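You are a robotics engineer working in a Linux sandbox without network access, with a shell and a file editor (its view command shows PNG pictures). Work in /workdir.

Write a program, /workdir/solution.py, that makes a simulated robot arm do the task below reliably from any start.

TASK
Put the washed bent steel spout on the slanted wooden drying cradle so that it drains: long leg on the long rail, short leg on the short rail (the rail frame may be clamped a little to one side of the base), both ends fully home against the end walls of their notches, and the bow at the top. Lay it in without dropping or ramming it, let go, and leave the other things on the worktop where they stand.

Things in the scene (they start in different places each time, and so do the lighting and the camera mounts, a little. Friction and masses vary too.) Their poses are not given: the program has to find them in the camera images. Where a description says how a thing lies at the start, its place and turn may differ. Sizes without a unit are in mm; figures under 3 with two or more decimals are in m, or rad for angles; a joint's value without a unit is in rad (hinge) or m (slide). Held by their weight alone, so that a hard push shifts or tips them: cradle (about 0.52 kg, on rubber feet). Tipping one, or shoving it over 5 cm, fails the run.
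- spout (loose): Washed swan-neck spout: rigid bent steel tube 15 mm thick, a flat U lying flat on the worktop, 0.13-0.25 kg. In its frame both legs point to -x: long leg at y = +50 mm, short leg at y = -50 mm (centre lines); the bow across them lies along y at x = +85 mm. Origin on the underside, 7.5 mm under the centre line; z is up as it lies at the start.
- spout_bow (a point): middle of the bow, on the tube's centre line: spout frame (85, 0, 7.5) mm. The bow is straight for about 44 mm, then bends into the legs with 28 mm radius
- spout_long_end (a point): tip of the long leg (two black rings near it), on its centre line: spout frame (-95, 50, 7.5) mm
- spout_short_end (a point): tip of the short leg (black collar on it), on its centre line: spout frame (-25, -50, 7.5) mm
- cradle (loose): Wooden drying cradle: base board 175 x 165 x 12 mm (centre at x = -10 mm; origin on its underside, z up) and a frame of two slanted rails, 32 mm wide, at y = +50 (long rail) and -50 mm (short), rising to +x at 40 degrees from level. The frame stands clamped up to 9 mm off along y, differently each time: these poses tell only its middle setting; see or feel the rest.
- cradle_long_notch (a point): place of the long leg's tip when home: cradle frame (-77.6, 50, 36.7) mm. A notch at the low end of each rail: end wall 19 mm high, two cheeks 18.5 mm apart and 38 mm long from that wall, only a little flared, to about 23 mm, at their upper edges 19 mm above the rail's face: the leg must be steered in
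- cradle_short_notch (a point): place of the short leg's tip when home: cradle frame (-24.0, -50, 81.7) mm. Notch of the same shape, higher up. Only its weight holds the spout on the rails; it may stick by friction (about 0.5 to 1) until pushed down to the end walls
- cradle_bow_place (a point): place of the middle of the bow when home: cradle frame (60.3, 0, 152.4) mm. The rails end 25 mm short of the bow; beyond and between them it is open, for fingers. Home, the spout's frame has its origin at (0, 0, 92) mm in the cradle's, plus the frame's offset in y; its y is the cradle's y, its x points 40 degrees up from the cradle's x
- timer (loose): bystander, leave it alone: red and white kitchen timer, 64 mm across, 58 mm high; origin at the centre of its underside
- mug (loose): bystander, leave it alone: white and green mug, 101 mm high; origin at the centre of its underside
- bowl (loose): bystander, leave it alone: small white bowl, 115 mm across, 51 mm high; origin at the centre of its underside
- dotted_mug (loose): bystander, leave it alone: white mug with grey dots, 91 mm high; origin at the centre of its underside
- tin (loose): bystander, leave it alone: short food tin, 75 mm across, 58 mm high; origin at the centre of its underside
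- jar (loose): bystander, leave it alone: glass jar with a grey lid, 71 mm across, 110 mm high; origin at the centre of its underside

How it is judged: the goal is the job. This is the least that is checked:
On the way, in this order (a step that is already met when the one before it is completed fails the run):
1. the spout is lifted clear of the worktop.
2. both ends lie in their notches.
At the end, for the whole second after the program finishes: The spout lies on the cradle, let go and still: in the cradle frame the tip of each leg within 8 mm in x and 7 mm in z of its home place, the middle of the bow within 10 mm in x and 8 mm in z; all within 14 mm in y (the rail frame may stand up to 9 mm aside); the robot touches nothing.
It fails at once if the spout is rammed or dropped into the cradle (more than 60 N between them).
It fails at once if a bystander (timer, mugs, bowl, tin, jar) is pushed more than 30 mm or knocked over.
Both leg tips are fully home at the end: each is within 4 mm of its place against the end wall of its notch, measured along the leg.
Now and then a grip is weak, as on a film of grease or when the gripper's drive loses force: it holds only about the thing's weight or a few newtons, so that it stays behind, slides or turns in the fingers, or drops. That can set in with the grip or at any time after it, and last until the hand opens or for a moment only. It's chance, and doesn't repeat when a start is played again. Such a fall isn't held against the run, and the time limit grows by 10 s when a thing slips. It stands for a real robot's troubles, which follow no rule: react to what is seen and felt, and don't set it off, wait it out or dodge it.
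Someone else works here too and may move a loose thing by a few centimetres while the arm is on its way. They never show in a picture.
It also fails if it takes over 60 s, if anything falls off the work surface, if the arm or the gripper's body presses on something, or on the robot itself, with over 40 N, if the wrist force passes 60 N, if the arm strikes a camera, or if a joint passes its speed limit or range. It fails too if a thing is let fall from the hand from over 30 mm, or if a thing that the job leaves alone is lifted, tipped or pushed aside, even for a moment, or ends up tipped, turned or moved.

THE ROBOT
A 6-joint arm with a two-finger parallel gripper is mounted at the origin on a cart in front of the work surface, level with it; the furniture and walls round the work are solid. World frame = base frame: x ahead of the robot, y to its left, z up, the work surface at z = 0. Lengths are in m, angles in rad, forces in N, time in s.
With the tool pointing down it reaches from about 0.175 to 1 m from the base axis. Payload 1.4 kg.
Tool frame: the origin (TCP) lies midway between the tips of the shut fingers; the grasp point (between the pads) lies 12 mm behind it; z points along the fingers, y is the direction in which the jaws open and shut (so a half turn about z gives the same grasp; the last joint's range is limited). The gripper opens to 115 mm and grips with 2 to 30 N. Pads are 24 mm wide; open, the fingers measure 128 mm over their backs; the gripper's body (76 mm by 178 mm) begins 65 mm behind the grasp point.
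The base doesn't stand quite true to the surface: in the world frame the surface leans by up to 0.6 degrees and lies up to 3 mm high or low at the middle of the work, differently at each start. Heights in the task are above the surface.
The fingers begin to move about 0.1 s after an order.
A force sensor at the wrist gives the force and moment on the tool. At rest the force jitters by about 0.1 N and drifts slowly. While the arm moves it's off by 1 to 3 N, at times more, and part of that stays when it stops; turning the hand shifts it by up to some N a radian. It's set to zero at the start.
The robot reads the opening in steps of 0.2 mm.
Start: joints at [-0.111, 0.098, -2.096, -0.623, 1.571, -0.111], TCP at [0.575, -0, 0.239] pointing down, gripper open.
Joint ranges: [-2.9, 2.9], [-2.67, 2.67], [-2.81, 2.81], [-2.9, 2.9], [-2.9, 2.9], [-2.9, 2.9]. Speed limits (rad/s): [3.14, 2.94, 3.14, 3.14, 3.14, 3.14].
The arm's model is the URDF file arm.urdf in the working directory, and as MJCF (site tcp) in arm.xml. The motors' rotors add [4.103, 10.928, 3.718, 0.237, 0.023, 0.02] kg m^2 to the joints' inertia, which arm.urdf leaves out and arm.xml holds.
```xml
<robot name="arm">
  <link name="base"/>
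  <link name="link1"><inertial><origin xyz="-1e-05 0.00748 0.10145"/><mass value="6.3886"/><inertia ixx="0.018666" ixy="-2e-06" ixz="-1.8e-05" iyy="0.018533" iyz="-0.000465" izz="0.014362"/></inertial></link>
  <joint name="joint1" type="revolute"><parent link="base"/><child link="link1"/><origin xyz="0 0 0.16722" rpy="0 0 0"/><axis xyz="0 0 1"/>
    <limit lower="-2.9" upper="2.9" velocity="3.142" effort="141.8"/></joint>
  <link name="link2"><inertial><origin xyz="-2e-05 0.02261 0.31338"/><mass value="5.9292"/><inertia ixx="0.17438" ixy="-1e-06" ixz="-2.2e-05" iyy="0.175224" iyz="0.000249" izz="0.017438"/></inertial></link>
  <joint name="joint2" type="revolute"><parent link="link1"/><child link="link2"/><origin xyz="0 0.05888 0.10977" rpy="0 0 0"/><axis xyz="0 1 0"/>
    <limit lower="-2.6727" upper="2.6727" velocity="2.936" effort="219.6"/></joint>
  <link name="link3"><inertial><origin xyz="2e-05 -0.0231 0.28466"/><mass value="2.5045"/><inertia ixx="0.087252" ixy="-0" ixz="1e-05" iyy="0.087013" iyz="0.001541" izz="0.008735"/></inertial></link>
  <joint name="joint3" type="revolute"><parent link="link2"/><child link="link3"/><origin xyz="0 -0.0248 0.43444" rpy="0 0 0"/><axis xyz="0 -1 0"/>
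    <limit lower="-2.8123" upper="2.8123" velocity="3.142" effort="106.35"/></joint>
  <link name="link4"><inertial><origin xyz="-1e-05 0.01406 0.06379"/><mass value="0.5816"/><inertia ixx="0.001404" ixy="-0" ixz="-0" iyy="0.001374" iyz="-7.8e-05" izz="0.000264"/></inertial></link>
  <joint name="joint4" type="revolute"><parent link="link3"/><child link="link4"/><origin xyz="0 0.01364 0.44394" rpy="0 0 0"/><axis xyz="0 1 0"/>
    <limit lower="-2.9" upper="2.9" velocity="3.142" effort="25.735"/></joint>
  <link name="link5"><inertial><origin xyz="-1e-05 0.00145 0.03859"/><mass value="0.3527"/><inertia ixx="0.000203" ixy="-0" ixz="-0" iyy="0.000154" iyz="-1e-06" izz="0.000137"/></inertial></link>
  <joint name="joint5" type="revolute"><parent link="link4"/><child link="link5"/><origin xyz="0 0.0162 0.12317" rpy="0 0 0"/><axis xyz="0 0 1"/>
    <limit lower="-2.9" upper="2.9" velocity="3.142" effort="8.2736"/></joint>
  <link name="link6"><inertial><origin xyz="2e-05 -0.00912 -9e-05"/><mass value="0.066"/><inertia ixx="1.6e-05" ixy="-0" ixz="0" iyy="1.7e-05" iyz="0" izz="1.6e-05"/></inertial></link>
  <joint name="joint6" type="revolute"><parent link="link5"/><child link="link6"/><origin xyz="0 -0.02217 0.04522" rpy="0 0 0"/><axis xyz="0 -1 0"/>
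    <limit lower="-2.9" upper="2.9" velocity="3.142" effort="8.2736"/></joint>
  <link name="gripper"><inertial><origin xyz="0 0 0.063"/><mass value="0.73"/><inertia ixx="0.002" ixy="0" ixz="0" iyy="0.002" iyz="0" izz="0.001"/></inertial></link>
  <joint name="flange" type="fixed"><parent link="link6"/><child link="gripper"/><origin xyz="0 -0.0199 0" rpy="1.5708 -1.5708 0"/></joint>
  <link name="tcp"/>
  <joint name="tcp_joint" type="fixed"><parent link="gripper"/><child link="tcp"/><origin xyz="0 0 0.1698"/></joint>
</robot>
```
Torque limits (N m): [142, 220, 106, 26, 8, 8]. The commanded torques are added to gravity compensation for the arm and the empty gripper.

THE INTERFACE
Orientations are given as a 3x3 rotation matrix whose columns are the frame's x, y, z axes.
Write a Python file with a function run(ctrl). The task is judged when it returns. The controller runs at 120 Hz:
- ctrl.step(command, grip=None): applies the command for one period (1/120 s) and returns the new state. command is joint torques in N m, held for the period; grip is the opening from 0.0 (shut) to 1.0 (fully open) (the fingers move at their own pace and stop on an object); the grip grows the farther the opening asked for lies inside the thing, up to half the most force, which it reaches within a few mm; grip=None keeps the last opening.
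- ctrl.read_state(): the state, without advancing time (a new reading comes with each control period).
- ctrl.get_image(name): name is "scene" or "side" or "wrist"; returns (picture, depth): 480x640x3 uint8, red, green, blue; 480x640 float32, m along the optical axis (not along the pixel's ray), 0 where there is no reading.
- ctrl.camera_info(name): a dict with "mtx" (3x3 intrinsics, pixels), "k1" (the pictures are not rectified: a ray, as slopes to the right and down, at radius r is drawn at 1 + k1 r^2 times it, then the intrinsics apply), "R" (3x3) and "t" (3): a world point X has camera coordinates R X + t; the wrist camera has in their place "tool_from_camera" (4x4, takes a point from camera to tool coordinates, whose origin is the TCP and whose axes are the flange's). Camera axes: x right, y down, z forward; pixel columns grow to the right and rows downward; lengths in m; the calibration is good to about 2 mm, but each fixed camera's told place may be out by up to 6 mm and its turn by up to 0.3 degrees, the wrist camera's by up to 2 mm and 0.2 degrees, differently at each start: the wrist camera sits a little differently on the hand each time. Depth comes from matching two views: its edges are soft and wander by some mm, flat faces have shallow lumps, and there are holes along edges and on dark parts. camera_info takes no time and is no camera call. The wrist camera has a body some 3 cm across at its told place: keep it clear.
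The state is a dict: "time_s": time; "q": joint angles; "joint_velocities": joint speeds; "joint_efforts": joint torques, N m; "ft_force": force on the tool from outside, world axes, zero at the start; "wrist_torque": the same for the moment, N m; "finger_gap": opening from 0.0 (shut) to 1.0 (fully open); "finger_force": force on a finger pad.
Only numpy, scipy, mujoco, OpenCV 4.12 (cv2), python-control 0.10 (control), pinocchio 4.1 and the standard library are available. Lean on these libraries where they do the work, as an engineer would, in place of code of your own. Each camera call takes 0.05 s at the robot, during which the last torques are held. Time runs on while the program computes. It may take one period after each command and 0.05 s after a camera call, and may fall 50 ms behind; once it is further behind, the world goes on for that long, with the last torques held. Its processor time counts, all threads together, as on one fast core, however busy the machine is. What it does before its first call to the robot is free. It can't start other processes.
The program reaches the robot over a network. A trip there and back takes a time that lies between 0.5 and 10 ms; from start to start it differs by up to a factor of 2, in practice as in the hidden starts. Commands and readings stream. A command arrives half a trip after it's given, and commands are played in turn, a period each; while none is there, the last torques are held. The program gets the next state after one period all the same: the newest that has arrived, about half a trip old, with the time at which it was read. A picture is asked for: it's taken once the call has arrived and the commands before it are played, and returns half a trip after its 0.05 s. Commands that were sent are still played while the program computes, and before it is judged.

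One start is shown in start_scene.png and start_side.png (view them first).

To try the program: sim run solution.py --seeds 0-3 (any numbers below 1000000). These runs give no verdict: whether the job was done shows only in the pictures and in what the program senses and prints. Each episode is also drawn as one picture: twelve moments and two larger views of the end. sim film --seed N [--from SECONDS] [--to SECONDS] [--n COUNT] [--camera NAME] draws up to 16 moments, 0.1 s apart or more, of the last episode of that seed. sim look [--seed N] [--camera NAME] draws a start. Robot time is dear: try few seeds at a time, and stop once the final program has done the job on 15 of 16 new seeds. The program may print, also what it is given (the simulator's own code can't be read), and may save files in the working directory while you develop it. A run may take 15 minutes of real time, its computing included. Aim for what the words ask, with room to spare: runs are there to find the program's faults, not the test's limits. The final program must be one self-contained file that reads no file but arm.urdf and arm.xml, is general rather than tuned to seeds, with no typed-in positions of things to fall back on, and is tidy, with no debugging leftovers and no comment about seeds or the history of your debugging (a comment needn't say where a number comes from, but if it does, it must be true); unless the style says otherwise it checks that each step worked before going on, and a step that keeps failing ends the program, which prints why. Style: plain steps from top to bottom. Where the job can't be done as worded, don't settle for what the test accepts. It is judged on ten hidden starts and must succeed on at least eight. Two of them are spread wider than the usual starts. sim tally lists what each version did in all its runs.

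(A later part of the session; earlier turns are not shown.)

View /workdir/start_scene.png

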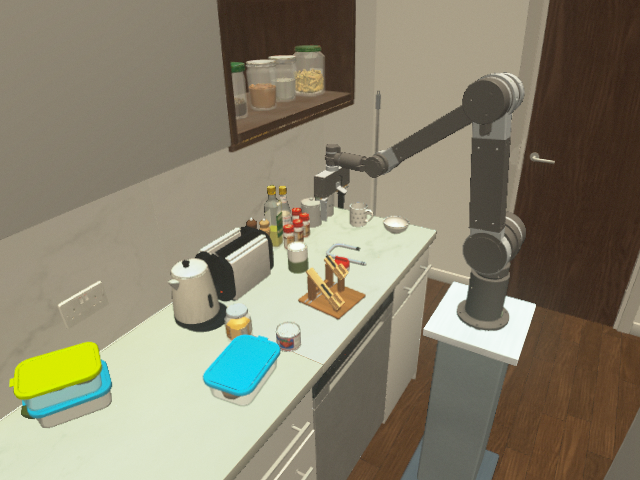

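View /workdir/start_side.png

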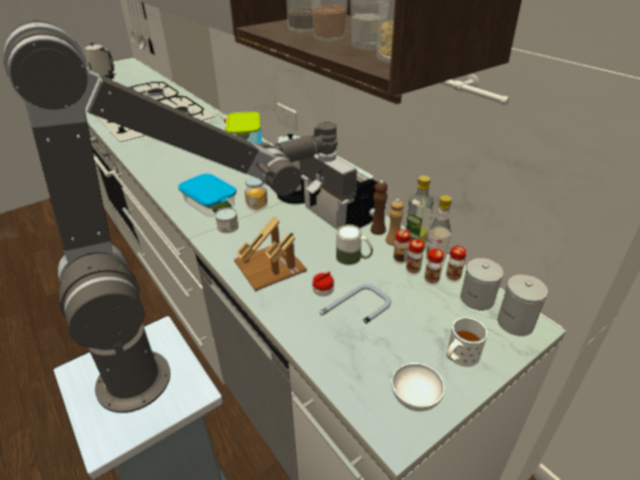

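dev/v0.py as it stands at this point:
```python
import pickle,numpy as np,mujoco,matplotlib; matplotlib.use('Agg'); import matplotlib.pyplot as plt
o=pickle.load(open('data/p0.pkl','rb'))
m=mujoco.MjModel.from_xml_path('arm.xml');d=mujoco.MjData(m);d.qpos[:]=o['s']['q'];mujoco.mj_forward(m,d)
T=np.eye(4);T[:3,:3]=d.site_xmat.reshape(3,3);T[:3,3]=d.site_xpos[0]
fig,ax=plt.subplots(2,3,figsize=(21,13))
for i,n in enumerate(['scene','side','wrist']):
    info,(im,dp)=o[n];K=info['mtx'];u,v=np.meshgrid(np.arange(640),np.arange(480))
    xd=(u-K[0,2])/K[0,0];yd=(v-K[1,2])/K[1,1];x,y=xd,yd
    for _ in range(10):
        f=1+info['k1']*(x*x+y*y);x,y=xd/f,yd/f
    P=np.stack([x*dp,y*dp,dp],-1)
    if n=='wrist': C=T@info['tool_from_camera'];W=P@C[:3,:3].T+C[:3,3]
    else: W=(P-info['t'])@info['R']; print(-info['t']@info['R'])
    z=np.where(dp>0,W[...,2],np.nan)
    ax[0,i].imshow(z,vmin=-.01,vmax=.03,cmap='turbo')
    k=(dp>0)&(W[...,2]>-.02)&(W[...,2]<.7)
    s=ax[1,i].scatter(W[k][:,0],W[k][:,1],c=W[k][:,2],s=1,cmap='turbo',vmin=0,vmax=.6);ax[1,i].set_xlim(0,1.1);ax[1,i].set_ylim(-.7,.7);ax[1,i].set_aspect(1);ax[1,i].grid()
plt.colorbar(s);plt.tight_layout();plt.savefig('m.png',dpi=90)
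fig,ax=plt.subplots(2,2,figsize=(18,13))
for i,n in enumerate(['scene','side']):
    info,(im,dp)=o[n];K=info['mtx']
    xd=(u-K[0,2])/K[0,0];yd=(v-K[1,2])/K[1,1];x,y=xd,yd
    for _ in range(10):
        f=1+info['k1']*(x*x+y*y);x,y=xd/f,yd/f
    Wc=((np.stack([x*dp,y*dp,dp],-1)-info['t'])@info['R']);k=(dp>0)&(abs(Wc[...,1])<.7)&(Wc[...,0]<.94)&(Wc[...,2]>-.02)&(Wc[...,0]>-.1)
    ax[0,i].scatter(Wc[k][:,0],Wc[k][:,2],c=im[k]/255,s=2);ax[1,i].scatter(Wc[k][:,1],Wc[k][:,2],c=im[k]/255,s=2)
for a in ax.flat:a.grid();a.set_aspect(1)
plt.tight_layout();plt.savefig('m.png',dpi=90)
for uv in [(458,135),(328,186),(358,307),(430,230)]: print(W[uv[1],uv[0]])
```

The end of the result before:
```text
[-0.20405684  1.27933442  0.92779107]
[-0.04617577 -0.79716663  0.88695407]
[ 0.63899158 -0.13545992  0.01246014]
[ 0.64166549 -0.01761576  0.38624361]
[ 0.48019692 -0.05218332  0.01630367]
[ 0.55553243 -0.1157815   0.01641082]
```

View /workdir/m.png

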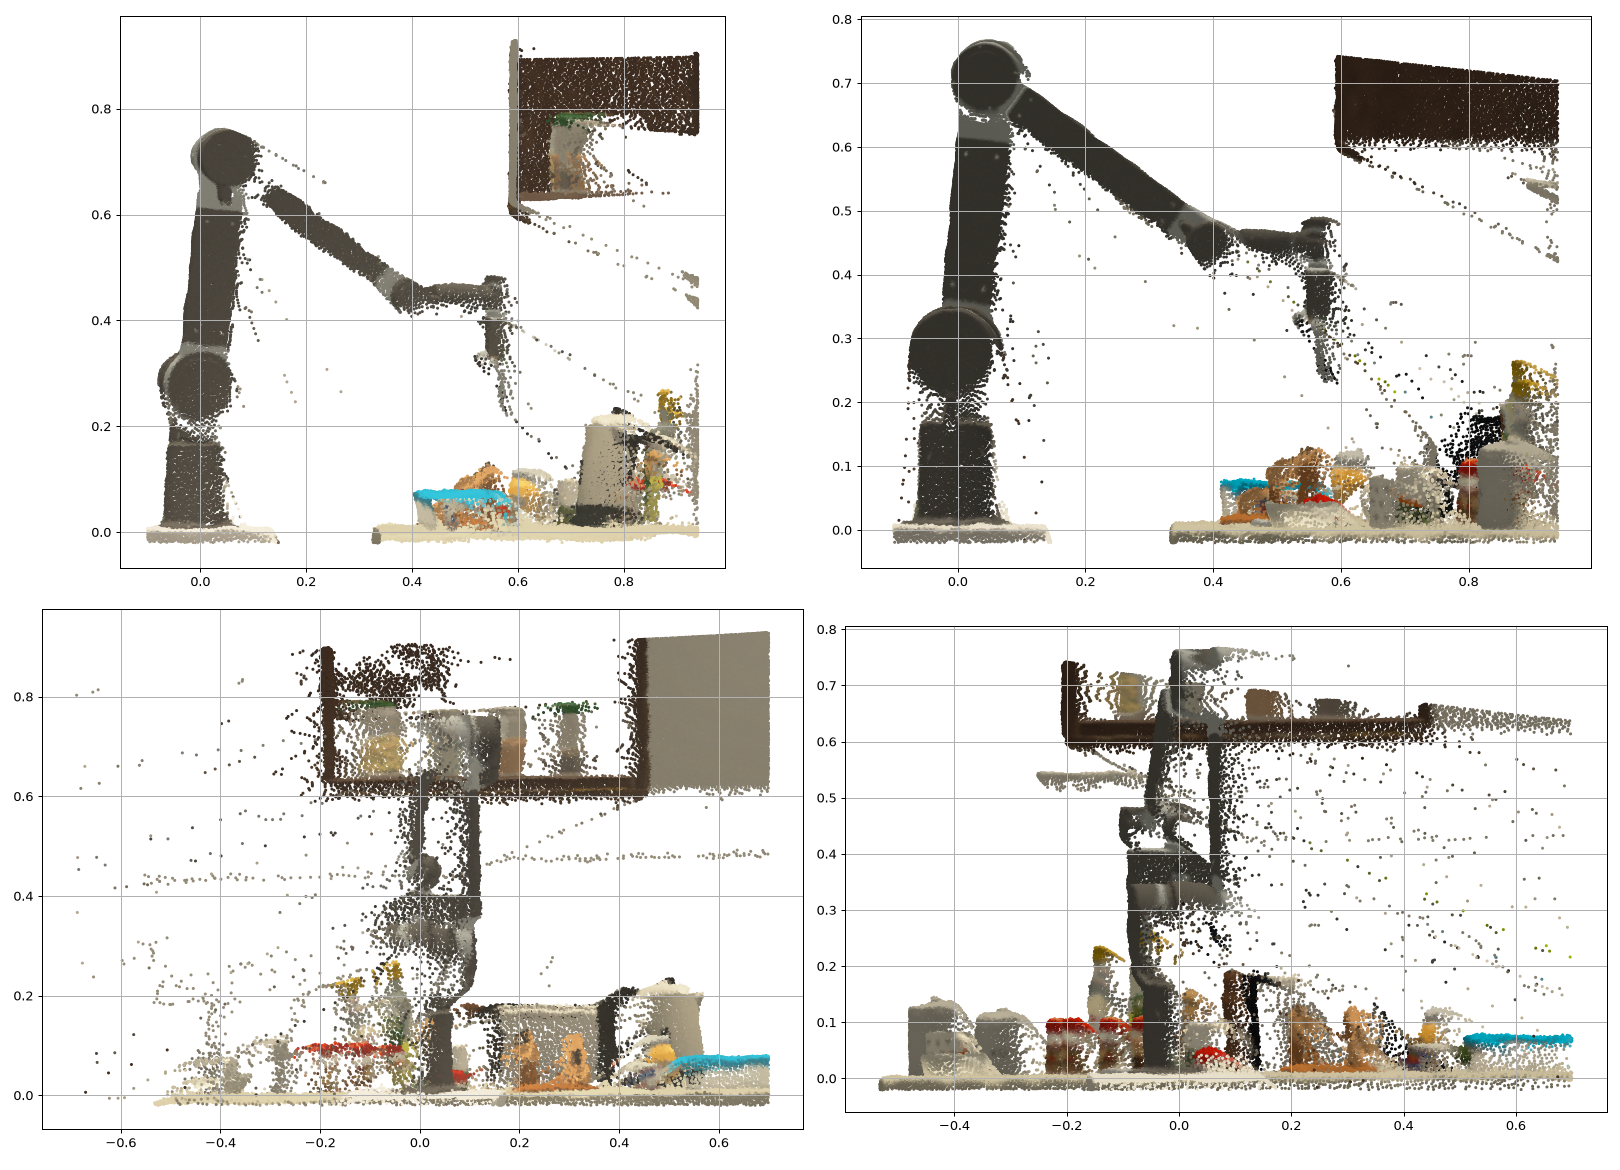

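```bash
cd /workdir; cat > dev/fit0.py <<'E'
exec(open('dev/v0.py').read().split('plt.colorbar')[0])
from scipy.optimize import least_squares
from scipy.spatial import cKDTree
a=np.linspace(0,np.pi/2,45)
C=np.vstack([np.c_[np.linspace(-95,57,153),np.full(153,50)],np.c_[57+28*np.sin(a),22+28*np.cos(a)],np.c_[np.full(45,85),np.linspace(22,-22,45)],np.c_[57+28*np.cos(a),-22-28*np.sin(a)],np.c_[np.linspace(57,-25,83),np.full(83,-50)]])/1000
k=(dp>0)&(W[...,2]>.009)&(W[...,2]<.02)&(u>290)&(u<480)&(v>120)&(v<325)
P=W[k][:,:2];t=cKDTree(C)
def f(p):
    c,s=np.cos(p[2]),np.sin(p[2]);return t.query((P-p[:2])@np.array([[c,-s],[s,c]]))[0]
r=least_squares(f,[.56,-.07,2.95],loss='soft_l1',f_scale=.008);print(r.x,np.sqrt(np.mean(r.fun**2)))
E
python3 dev/fit0.py
cat > dev/arm0.py <<'E'
import numpy as np, pickle, mujoco
from scipy.spatial.transform import Rotation as Rot
DT=1/120
def pose(p=(0,0,0),R=np.eye(3)):
    T=np.eye(4);T[:3,:3]=R;T[:3,3]=p;return T
def rot(ax,a): return Rot.from_euler(ax,a).as_matrix()
DOWN=np.diag([1.,-1,-1])
class Arm:
    def __init__(s,ctrl):
        s.m=mujoco.MjModel.from_xml_path('arm.xml');s.d=mujoco.MjData(s.m);s.c=ctrl
        s.st=ctrl.read_state();s.q=s.st['q'].copy();s.I=np.zeros(6);s.grip=1.;s.log=[];s.pics=[]
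    def fk(s,q):
        s.d.qpos[:]=q;mujoco.mj_kinematics(s.m,s.d);mujoco.mj_comPos(s.m,s.d)
        J=np.zeros((6,6));mujoco.mj_jacSite(s.m,s.d,J[:3],J[3:],0)
        return pose(s.d.site_xpos[0],s.d.site_xmat[0].reshape(3,3)),J
    def ik(s,T,q):
        q=q.copy()
        for _ in range(20):
            A,J=s.fk(q);e=np.r_[T[:3,3]-A[:3,3],Rot.from_matrix(T[:3,:3]@A[:3,:3].T).as_rotvec()]
            q+=np.linalg.solve(J,e)
            if abs(e).max()<1e-5:break
        return q
    def tick(s,q,v=np.zeros(6),a=np.zeros(6)):
        s.q=q;st=s.st
        s.d.qpos[:]=q;s.d.qvel[:]=v;s.m.opt.gravity[:]=0;mujoco.mj_forward(s.m,s.d)
        e=q-st['q']-v*DT;ed=v-st['joint_velocities'];w=20
        Ma=np.zeros(6);mujoco.mj_mulM(s.m,s.d,Ma,w*w*e);s.I+=Ma*DT*5
        u=np.zeros(6);mujoco.mj_mulM(s.m,s.d,u,a+w*w*e+1.6*w*ed);u+=s.d.qfrc_bias+s.I
        s.st=s.c.step(u,s.grip);t=s.st
        s.log.append(np.r_[t['time_s'],q,t['q'],t['joint_velocities'],u,t['ft_force'],t['wrist_torque'],t['finger_gap'],t['finger_force'],v,a,t['joint_efforts']])
    def wait(s,t):
        for _ in range(int(t/DT)):s.tick(s.q)
    def move(s,T,dur):
        A,_=s.fk(s.q);r=Rot.from_matrix(T[:3,:3]@A[:3,:3].T).as_rotvec();n=int(dur/DT);v0=np.zeros(6)
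        for i in range(1,n+1):
            x=i/n;x=x**3*(10-15*x+6*x*x)
            q=s.ik(pose(A[:3,3]+x*(T[:3,3]-A[:3,3]),Rot.from_rotvec(r*x).as_matrix()@A[:3,:3]),s.q)
            v=(q-s.q)/DT;s.tick(q,v,(v-v0)/DT);v0=v
    def pic(s,tag,n='wrist'):
        s.wait(.4);T=s.fk(s.st['q'])[0];im=s.c.get_image(n);s.pics.append((tag,T,s.c.camera_info(n),im));s.st=s.c.read_state()
        print(tag,s.st['time_s'],np.round(1000*(T[:3,3]-s.fk(s.q)[0][:3,3]),2),np.round(s.st['ft_force'],2),np.round(s.st['wrist_torque'],3),s.st['finger_gap']*115,s.st['finger_force'])
E
```

```text
[-0.20405684  1.27933442  0.92779107]
[-0.04617577 -0.79716663  0.88695407]
[ 0.56373908 -0.06637817  2.90461072] 0.00533225636792123
```

```bash
cd /workdir; cat dev/arm0.py > dev/probe1.py; cat >> dev/probe1.py <<'E'
def run(ctrl):
    A=Arm(ctrl)
    try:
        A.move(pose((.52,.27,.28),DOWN),1.5);A.pic('top')
        A.move(pose((.52,.27,.18),DOWN),1);A.pic('near')
        A.move(pose((.47,.27,.16),rot('y',-.7)@DOWN),1.5);A.pic('normal')
        A.move(pose((.52,.15,.18),rot('x',.8)@DOWN),2);A.pic('sidev')
        A.move(pose((.62,.27,.22),rot('y',.45)@DOWN),2);A.pic('back')
        S=pose((0.5637,-0.0664,.002),rot('z',2.9046));A.grip=.4
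        G=S@pose((.085,0,.0015),rot('z',-np.pi/2)@DOWN);up=lambda h:pose((0,0,h))
        A.move(up(.2)@G,2);A.move(up(.1)@G,1);A.pic('pre');A.move(G,1.2);A.pic('at');A.grip=0;A.wait(.6);A.pic('shut')
        A.move(up(.03)@G,1);A.pic('up3');A.move(up(.1)@G,1);A.pic('up10');A.wait(2);A.pic('up10b');A.pic('s','side')
        A.move(G,2);A.grip=.4;A.wait(.6);A.move(up(.08)@G,1)
        G=S@pose((.024,.05,.0015),rot('z',-np.pi)@DOWN)
        A.move(up(.08)@G,1.6);A.move(G,1.2);A.pic('at');A.grip=0;A.wait(.6);A.pic('shut')
        A.move(up(.03)@G,1);A.pic('up3');A.move(up(.07)@G,1);A.wait(2);A.pic('up7b');A.move(G,1.5);A.grip=.4;A.wait(.6)
    finally: pickle.dump((np.array(A.log),A.pics),open('data/p1.pkl','wb'))
E
time sim run dev/probe1.py --seeds 0
cat > dev/mont.py <<'E'
import pickle,sys,cv2,numpy as np
L,P=pickle.load(open(sys.argv[1],'rb'))[:2]
idx=[int(i) for i in sys.argv[2].split(',')] if len(sys.argv)>2 else range(len(P))
ims=[cv2.putText(np.ascontiguousarray(cv2.convertScaleAbs(P[i][3][0][...,::-1],alpha=1.4)),f'{i} {P[i][0]}',(5,20),0,.7,(0,255,255),2) for i in idx]
c=3 if len(ims)>4 else 2
while len(ims)%c: ims.append(ims[0]*0)
cv2.imwrite(sys.argv[3] if len(sys.argv)>3 else 'm.png',np.vstack([np.hstack(ims[i:i+c]) for i in range(0,len(ims),c)]))
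E
python3 dev/mont.py data/p1.pkl 0,1,2,3,4,5; python3 dev/mont.py data/p1.pkl 6,7,8,9,10,11,13,14,15 m2.png
```

View /workdir/m.png

View /workdir/m2.png

```text
seed 0: ran (38.42 s)
  peaks (forces smoothed over 0.04 s; joint_speed as a share of its limit): {'wrist_N': 1.73, 'joint_speed': 0.55}
  printed:
    top 1.95 [-0.08  0.25  0.03] [ 0.2   0.06 -0.05] [ 0.001 -0.    -0.004] 114.9380538662033 0.0
    near 3.4 [-0.01 -0.01 -0.18] [ 0.   -0.01  0.13] [ 0.002 -0.     0.005] 114.9380538662033 0.0
    normal 5.35 [ 0.04 -0.43  0.13] [0.21 0.23 0.4 ] [ 0.004  0.353 -0.005] 114.9380538662033 0.0
    sidev 7.8 [0.09 0.19 0.44] [0.21 0.1  0.88] [-0.373 -0.002  0.   ] 114.9380538662033 0.0
    back 10.2583 [ 0.08 -0.28 -0.02] [-0.29 -0.09 -0.05] [-0.007 -0.23   0.001] 114.9380538662033 0.0
    pre 13.7083 [ 0.07  0.31 -0.16] [-1.44 -0.76  0.21] [-0.016  0.054  0.015] 46.02497827975673 0.0
    at 15.3583 [ 0.03 -0.05 -0.11] [-1.33 -0.76  0.13] [-0.01   0.057  0.01 ] 46.02497827975673 0.0
    shut 16.4083 [ 0.13 -0.11  0.1 ] [-1.49 -0.61 -0.94] [-0.006  0.078  0.012] 14.678236316246743 14.989383816719055
    up3 17.8583 [-0.07 -0.06  0.03] [-1.34 -0.67 -1.72] [0.008 0.12  0.016] 14.678236316246743 14.989324808120728
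    up10 19.3083 [-0.05 -0.06  0.1 ] [-1.32 -0.68 -1.52] [0.013 0.117 0.011] 14.678236316246743 14.989676624536514
    up10b 21.7583 [-0.   -0.07 -0.02] [-1.42 -0.53 -1.43] [0.015 0.109 0.014] 14.678236316246743 14.989398568868637
    s 22.2083 [ 0.01 -0.09  0.01] [-1.19 -0.68 -1.52] [0.02  0.115 0.014] 14.678236316246743 14.989503175020218
    at 29.0583 [ 0.04 -0.07 -0.06] [0.28 0.15 0.25] [-0.002 -0.015 -0.004] 46.02497827975673 0.0
    shut 30.1083 [ 0.06 -0.02 -0.01] [ 0.32 -0.09 -0.82] [ 0.015 -0.008 -0.007] 14.678236316246743 14.998004883527756
    up3 31.5667 [-0.03  0.08  0.01] [ 0.37 -0.15 -1.26] [-0.062 -0.012 -0.003] 14.678236316246743 14.998060315847397
    up7b 35.0167 [ 0.    0.07 -0.03] [ 0.27 -0.09 -1.51] [-0.063 -0.008 -0.003] 14.678236316246743 14.9981027841568
seed 0 drawn, picture: /workdir/pics/film_2_0.png
1 run

real	0m39.757s
user	0m0.022s
sys	0m0.000s
```

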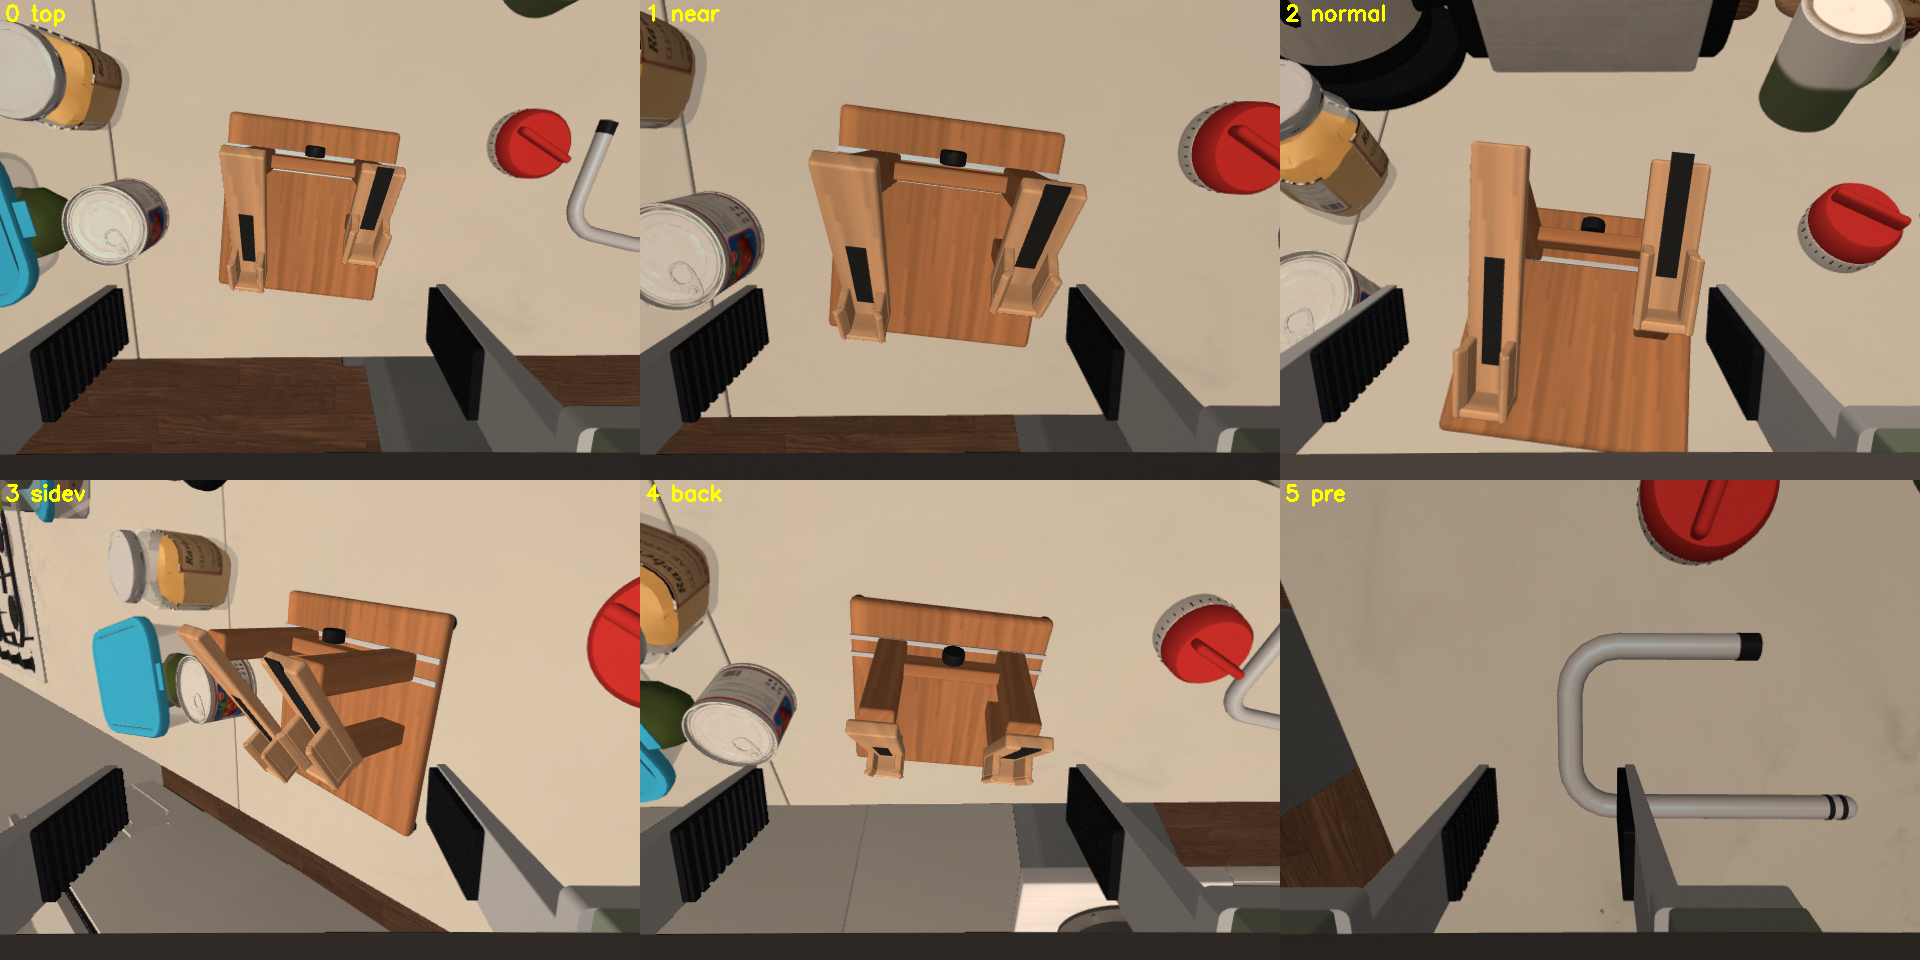

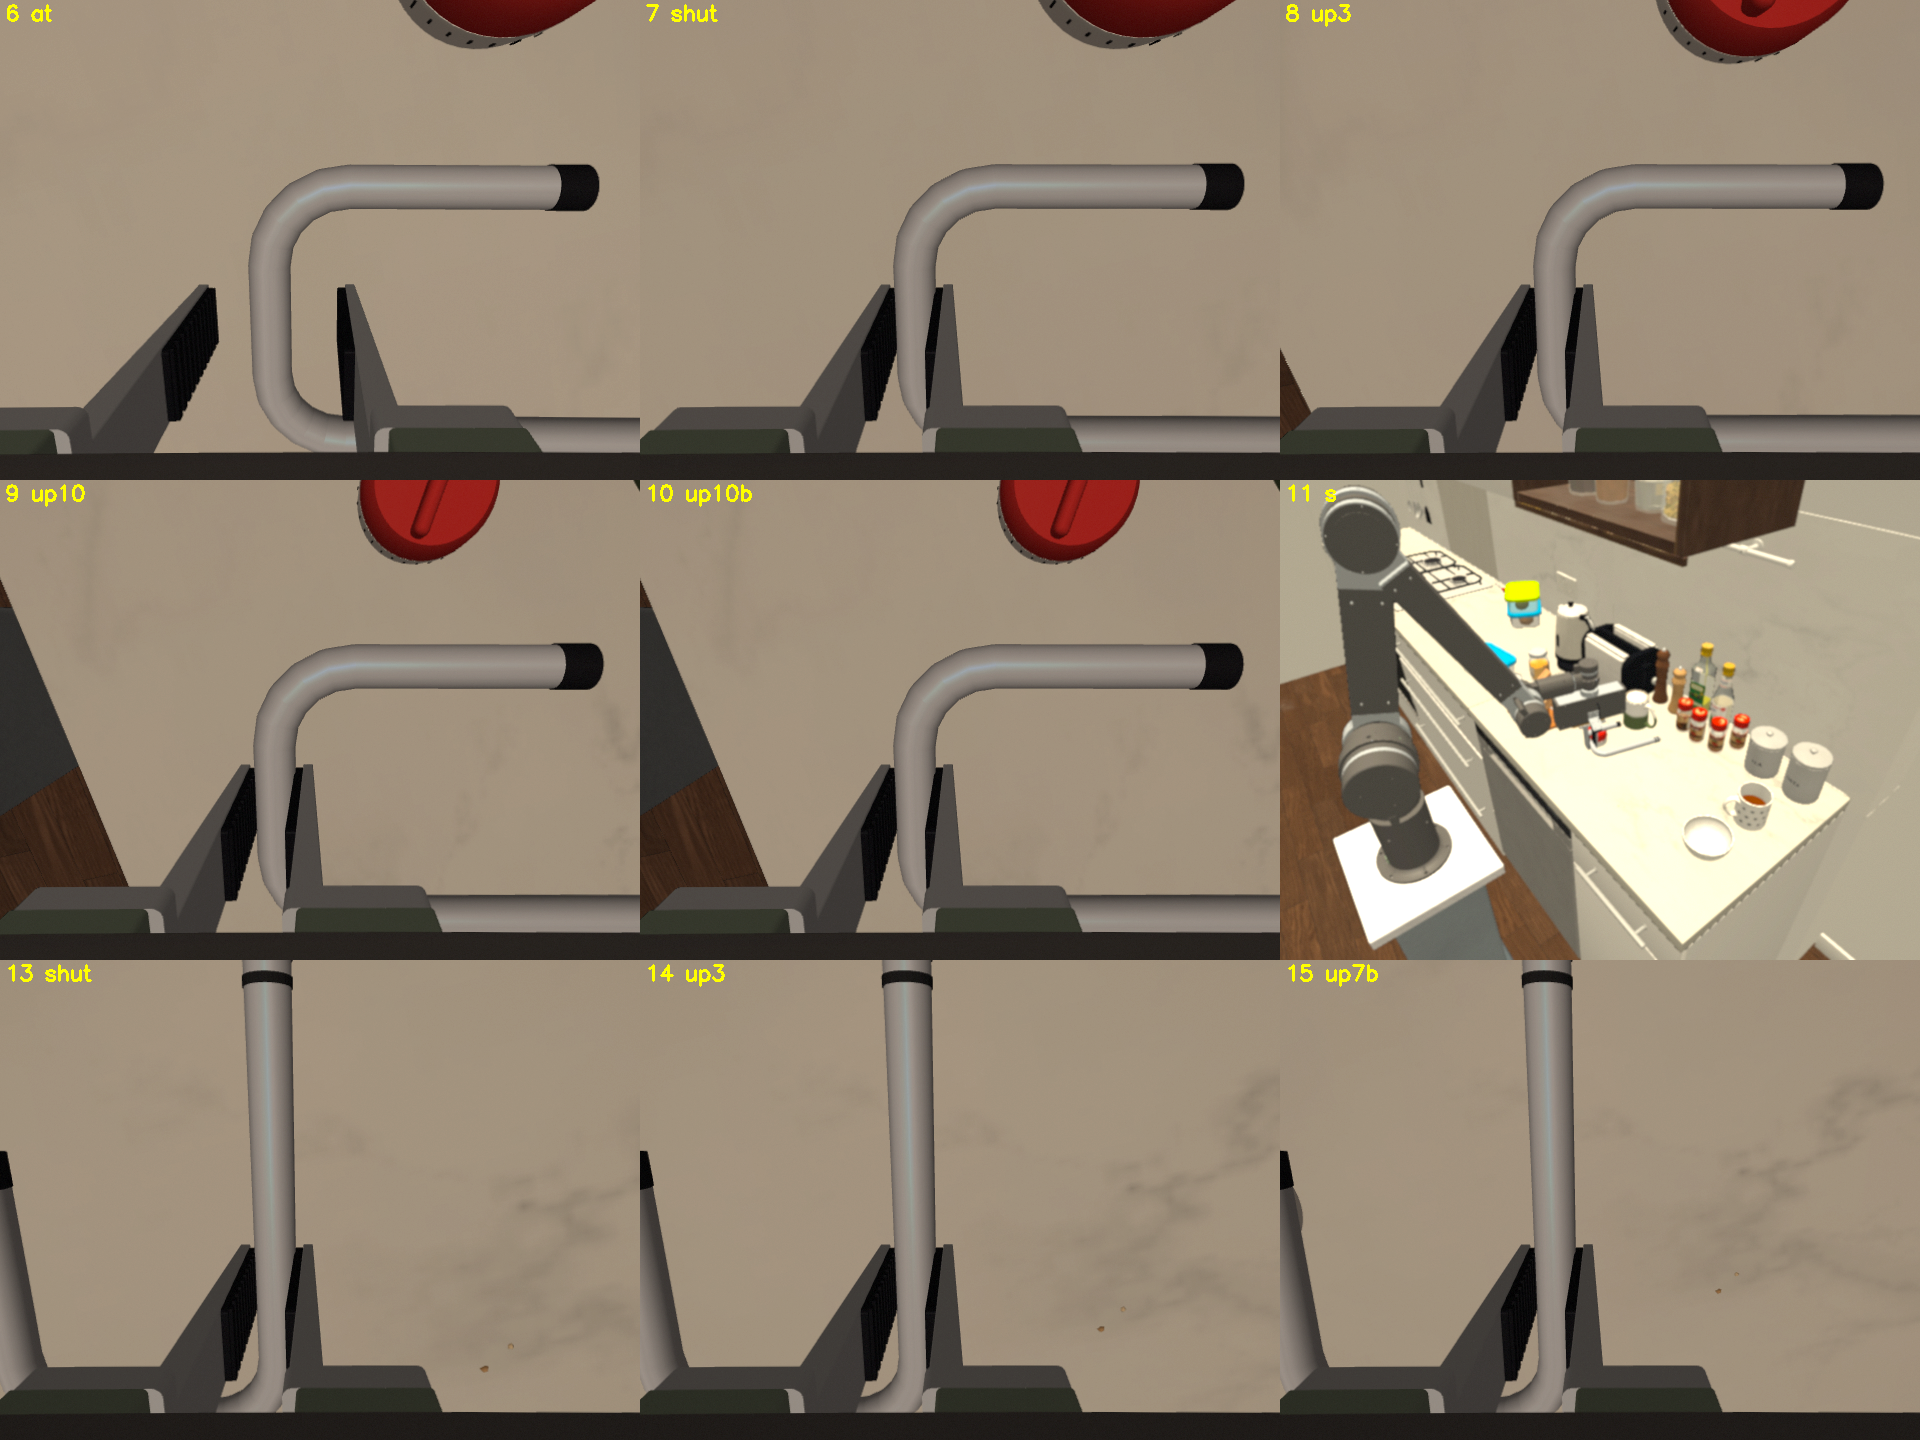

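```bash
cd /workdir; cat > dev/u.py <<'E'
import pickle,numpy as np,cv2,matplotlib; matplotlib.use('Agg'); import matplotlib.pyplot as plt
import sys; sys.path[:0]=['/workdir','/workdir/dev']
from arm0 import *
np.set_printoptions(precision=4,suppress=True,linewidth=160)
def cloud(p):
    tag,T,info,(im,dp)=p;K=info['mtx'];u,v=np.meshgrid(np.arange(640),np.arange(480))
    xd=(u-K[0,2])/K[0,0];yd=(v-K[1,2])/K[1,1];x,y=xd,yd
    for _ in range(10):
        f=1+info['k1']*(x*x+y*y);x,y=xd/f,yd/f
    P=np.stack([x*dp,y*dp,dp],-1);C=T@info['tool_from_camera'];W=P@C[:3,:3].T+C[:3,3];W[dp==0]=np.nan
    return W
def proj(p,X):
    tag,T,info,_=p;C=np.linalg.inv(T@info['tool_from_camera']);P=X@C[:3,:3].T+C[:3,3];s=P[...,:2]/P[...,2:]
    s=s*(1+info['k1']*(s*s).sum(-1,keepdims=True));K=info['mtx'];return s*K[0,0]+K[:2,2]
E
cat > dev/v1.py <<'E'
from u import *
L,P=pickle.load(open('data/p1.pkl','rb'))
W=cloud(P[0]);im=P[0][3][0].astype(float)
k=(abs(W[...,2]-.003)<.005);Q=W[k];pl=np.linalg.lstsq(np.c_[Q[:,:2],np.ones(len(Q))],Q[:,2],rcond=None)[0];print(pl)
h=W[...,2]-W[...,:2]@pl[:2]-pl[2]
k=(abs(h-.012)<.003)&(np.hypot(W[...,0]-.52,W[...,1]-.27)<.14)&(im[...,0]>1.6*im[...,2])
r=cv2.minAreaRect((W[k][:,:2]*1000).astype('f4'));print(r,np.median(h[k]))
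yaw=np.radians((r[2]+45)%90-45);n=np.r_[-pl[:2],1];R=Rot.align_vectors([n],[[0,0,1]])[0].as_matrix()@rot('z',yaw)
c=np.array(r[0])/1000;Cr=pose(np.r_[c,c@pl[:2]+pl[2]],R)@pose((.01,0,0));H=Cr@pose((0,0,.092),rot('y',-np.radians(40)))
np.save('data/H.npy',H)
fig,ax=plt.subplots(2,3,figsize=(24,16))
gx,gy=np.meshgrid(np.arange(-.12,.08,.00025),np.arange(-.09,.09,.00025));G=np.stack([gx,gy,0*gx],-1)@H[:3,:3].T+H[:3,3]
for j,i in enumerate([2,1]):
    uv=proj(P[i],G).astype('f4');ax[j,0].imshow(cv2.convertScaleAbs(cv2.remap(P[i][3][0],uv[...,0],uv[...,1],1),alpha=1.5),extent=(-120,80,-90,90),origin='lower')
    X=(cloud(P[i])-H[:3,3])@H[:3,:3]*1000;k=(abs(X[...,1])<90)&(X[...,0]>-120)&(X[...,0]<80)&(X[...,2]>-10)&(X[...,2]<30)
    s=ax[j,1].scatter(X[k][:,0],X[k][:,1],c=X[k][:,2],s=6,cmap='turbo',vmin=-5,vmax=22)
    if j==0: ax[0,2].scatter(X[k][:,1],X[k][:,2],c=X[k][:,0],s=2)
for i in range(5):
    X=(cloud(P[i])-Cr[:3,3])@Cr[:3,:3]*1000;k=(abs(X[...,1])<90)&(X[...,0]>-120)&(X[...,0]<100)&(X[...,2]<170)
    ax[1,2].scatter(X[k][:,0],X[k][:,2],c=X[k][:,1],s=.3)
for a in ax.flat:a.set_aspect(1);a.minorticks_on();a.grid(alpha=.3)
plt.tight_layout();plt.savefig('m.png',dpi=80)
fig,ax=plt.subplots(6,3,figsize=(24,16))
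for j in range(6):
    ax[j,0].plot(L[:,0],(L[:,1+j]-L[:,7+j])*1000);ax[j,1].plot(L[:,13+j],L[:,19+j],'.',ms=2);ax[j,2].plot(L[:,0],L[:,25+j])
for a in ax.flat:a.grid()
plt.tight_layout();plt.savefig('m2.png',dpi=80)
E
PYTHONPATH=dev python3 dev/v1.py
```

View /workdir/m.png

View /workdir/m2.png

```text
Traceback (most recent call last):
  File "/workdir/dev/v1.py", line 1, in <module>
    from u import *
  File "/workdir/dev/u.py", line 1, in <module>
    import pickle,numpy as np,cv2,matplotlib; matplotlib.use('Agg'); import matplotlib.pyplot as plt
    ^^^^^^^^^^^^^^^^^^^^^^^^^^^^^^^^^^^^^^^^
ModuleNotFoundError: No module named 'cv2'
```

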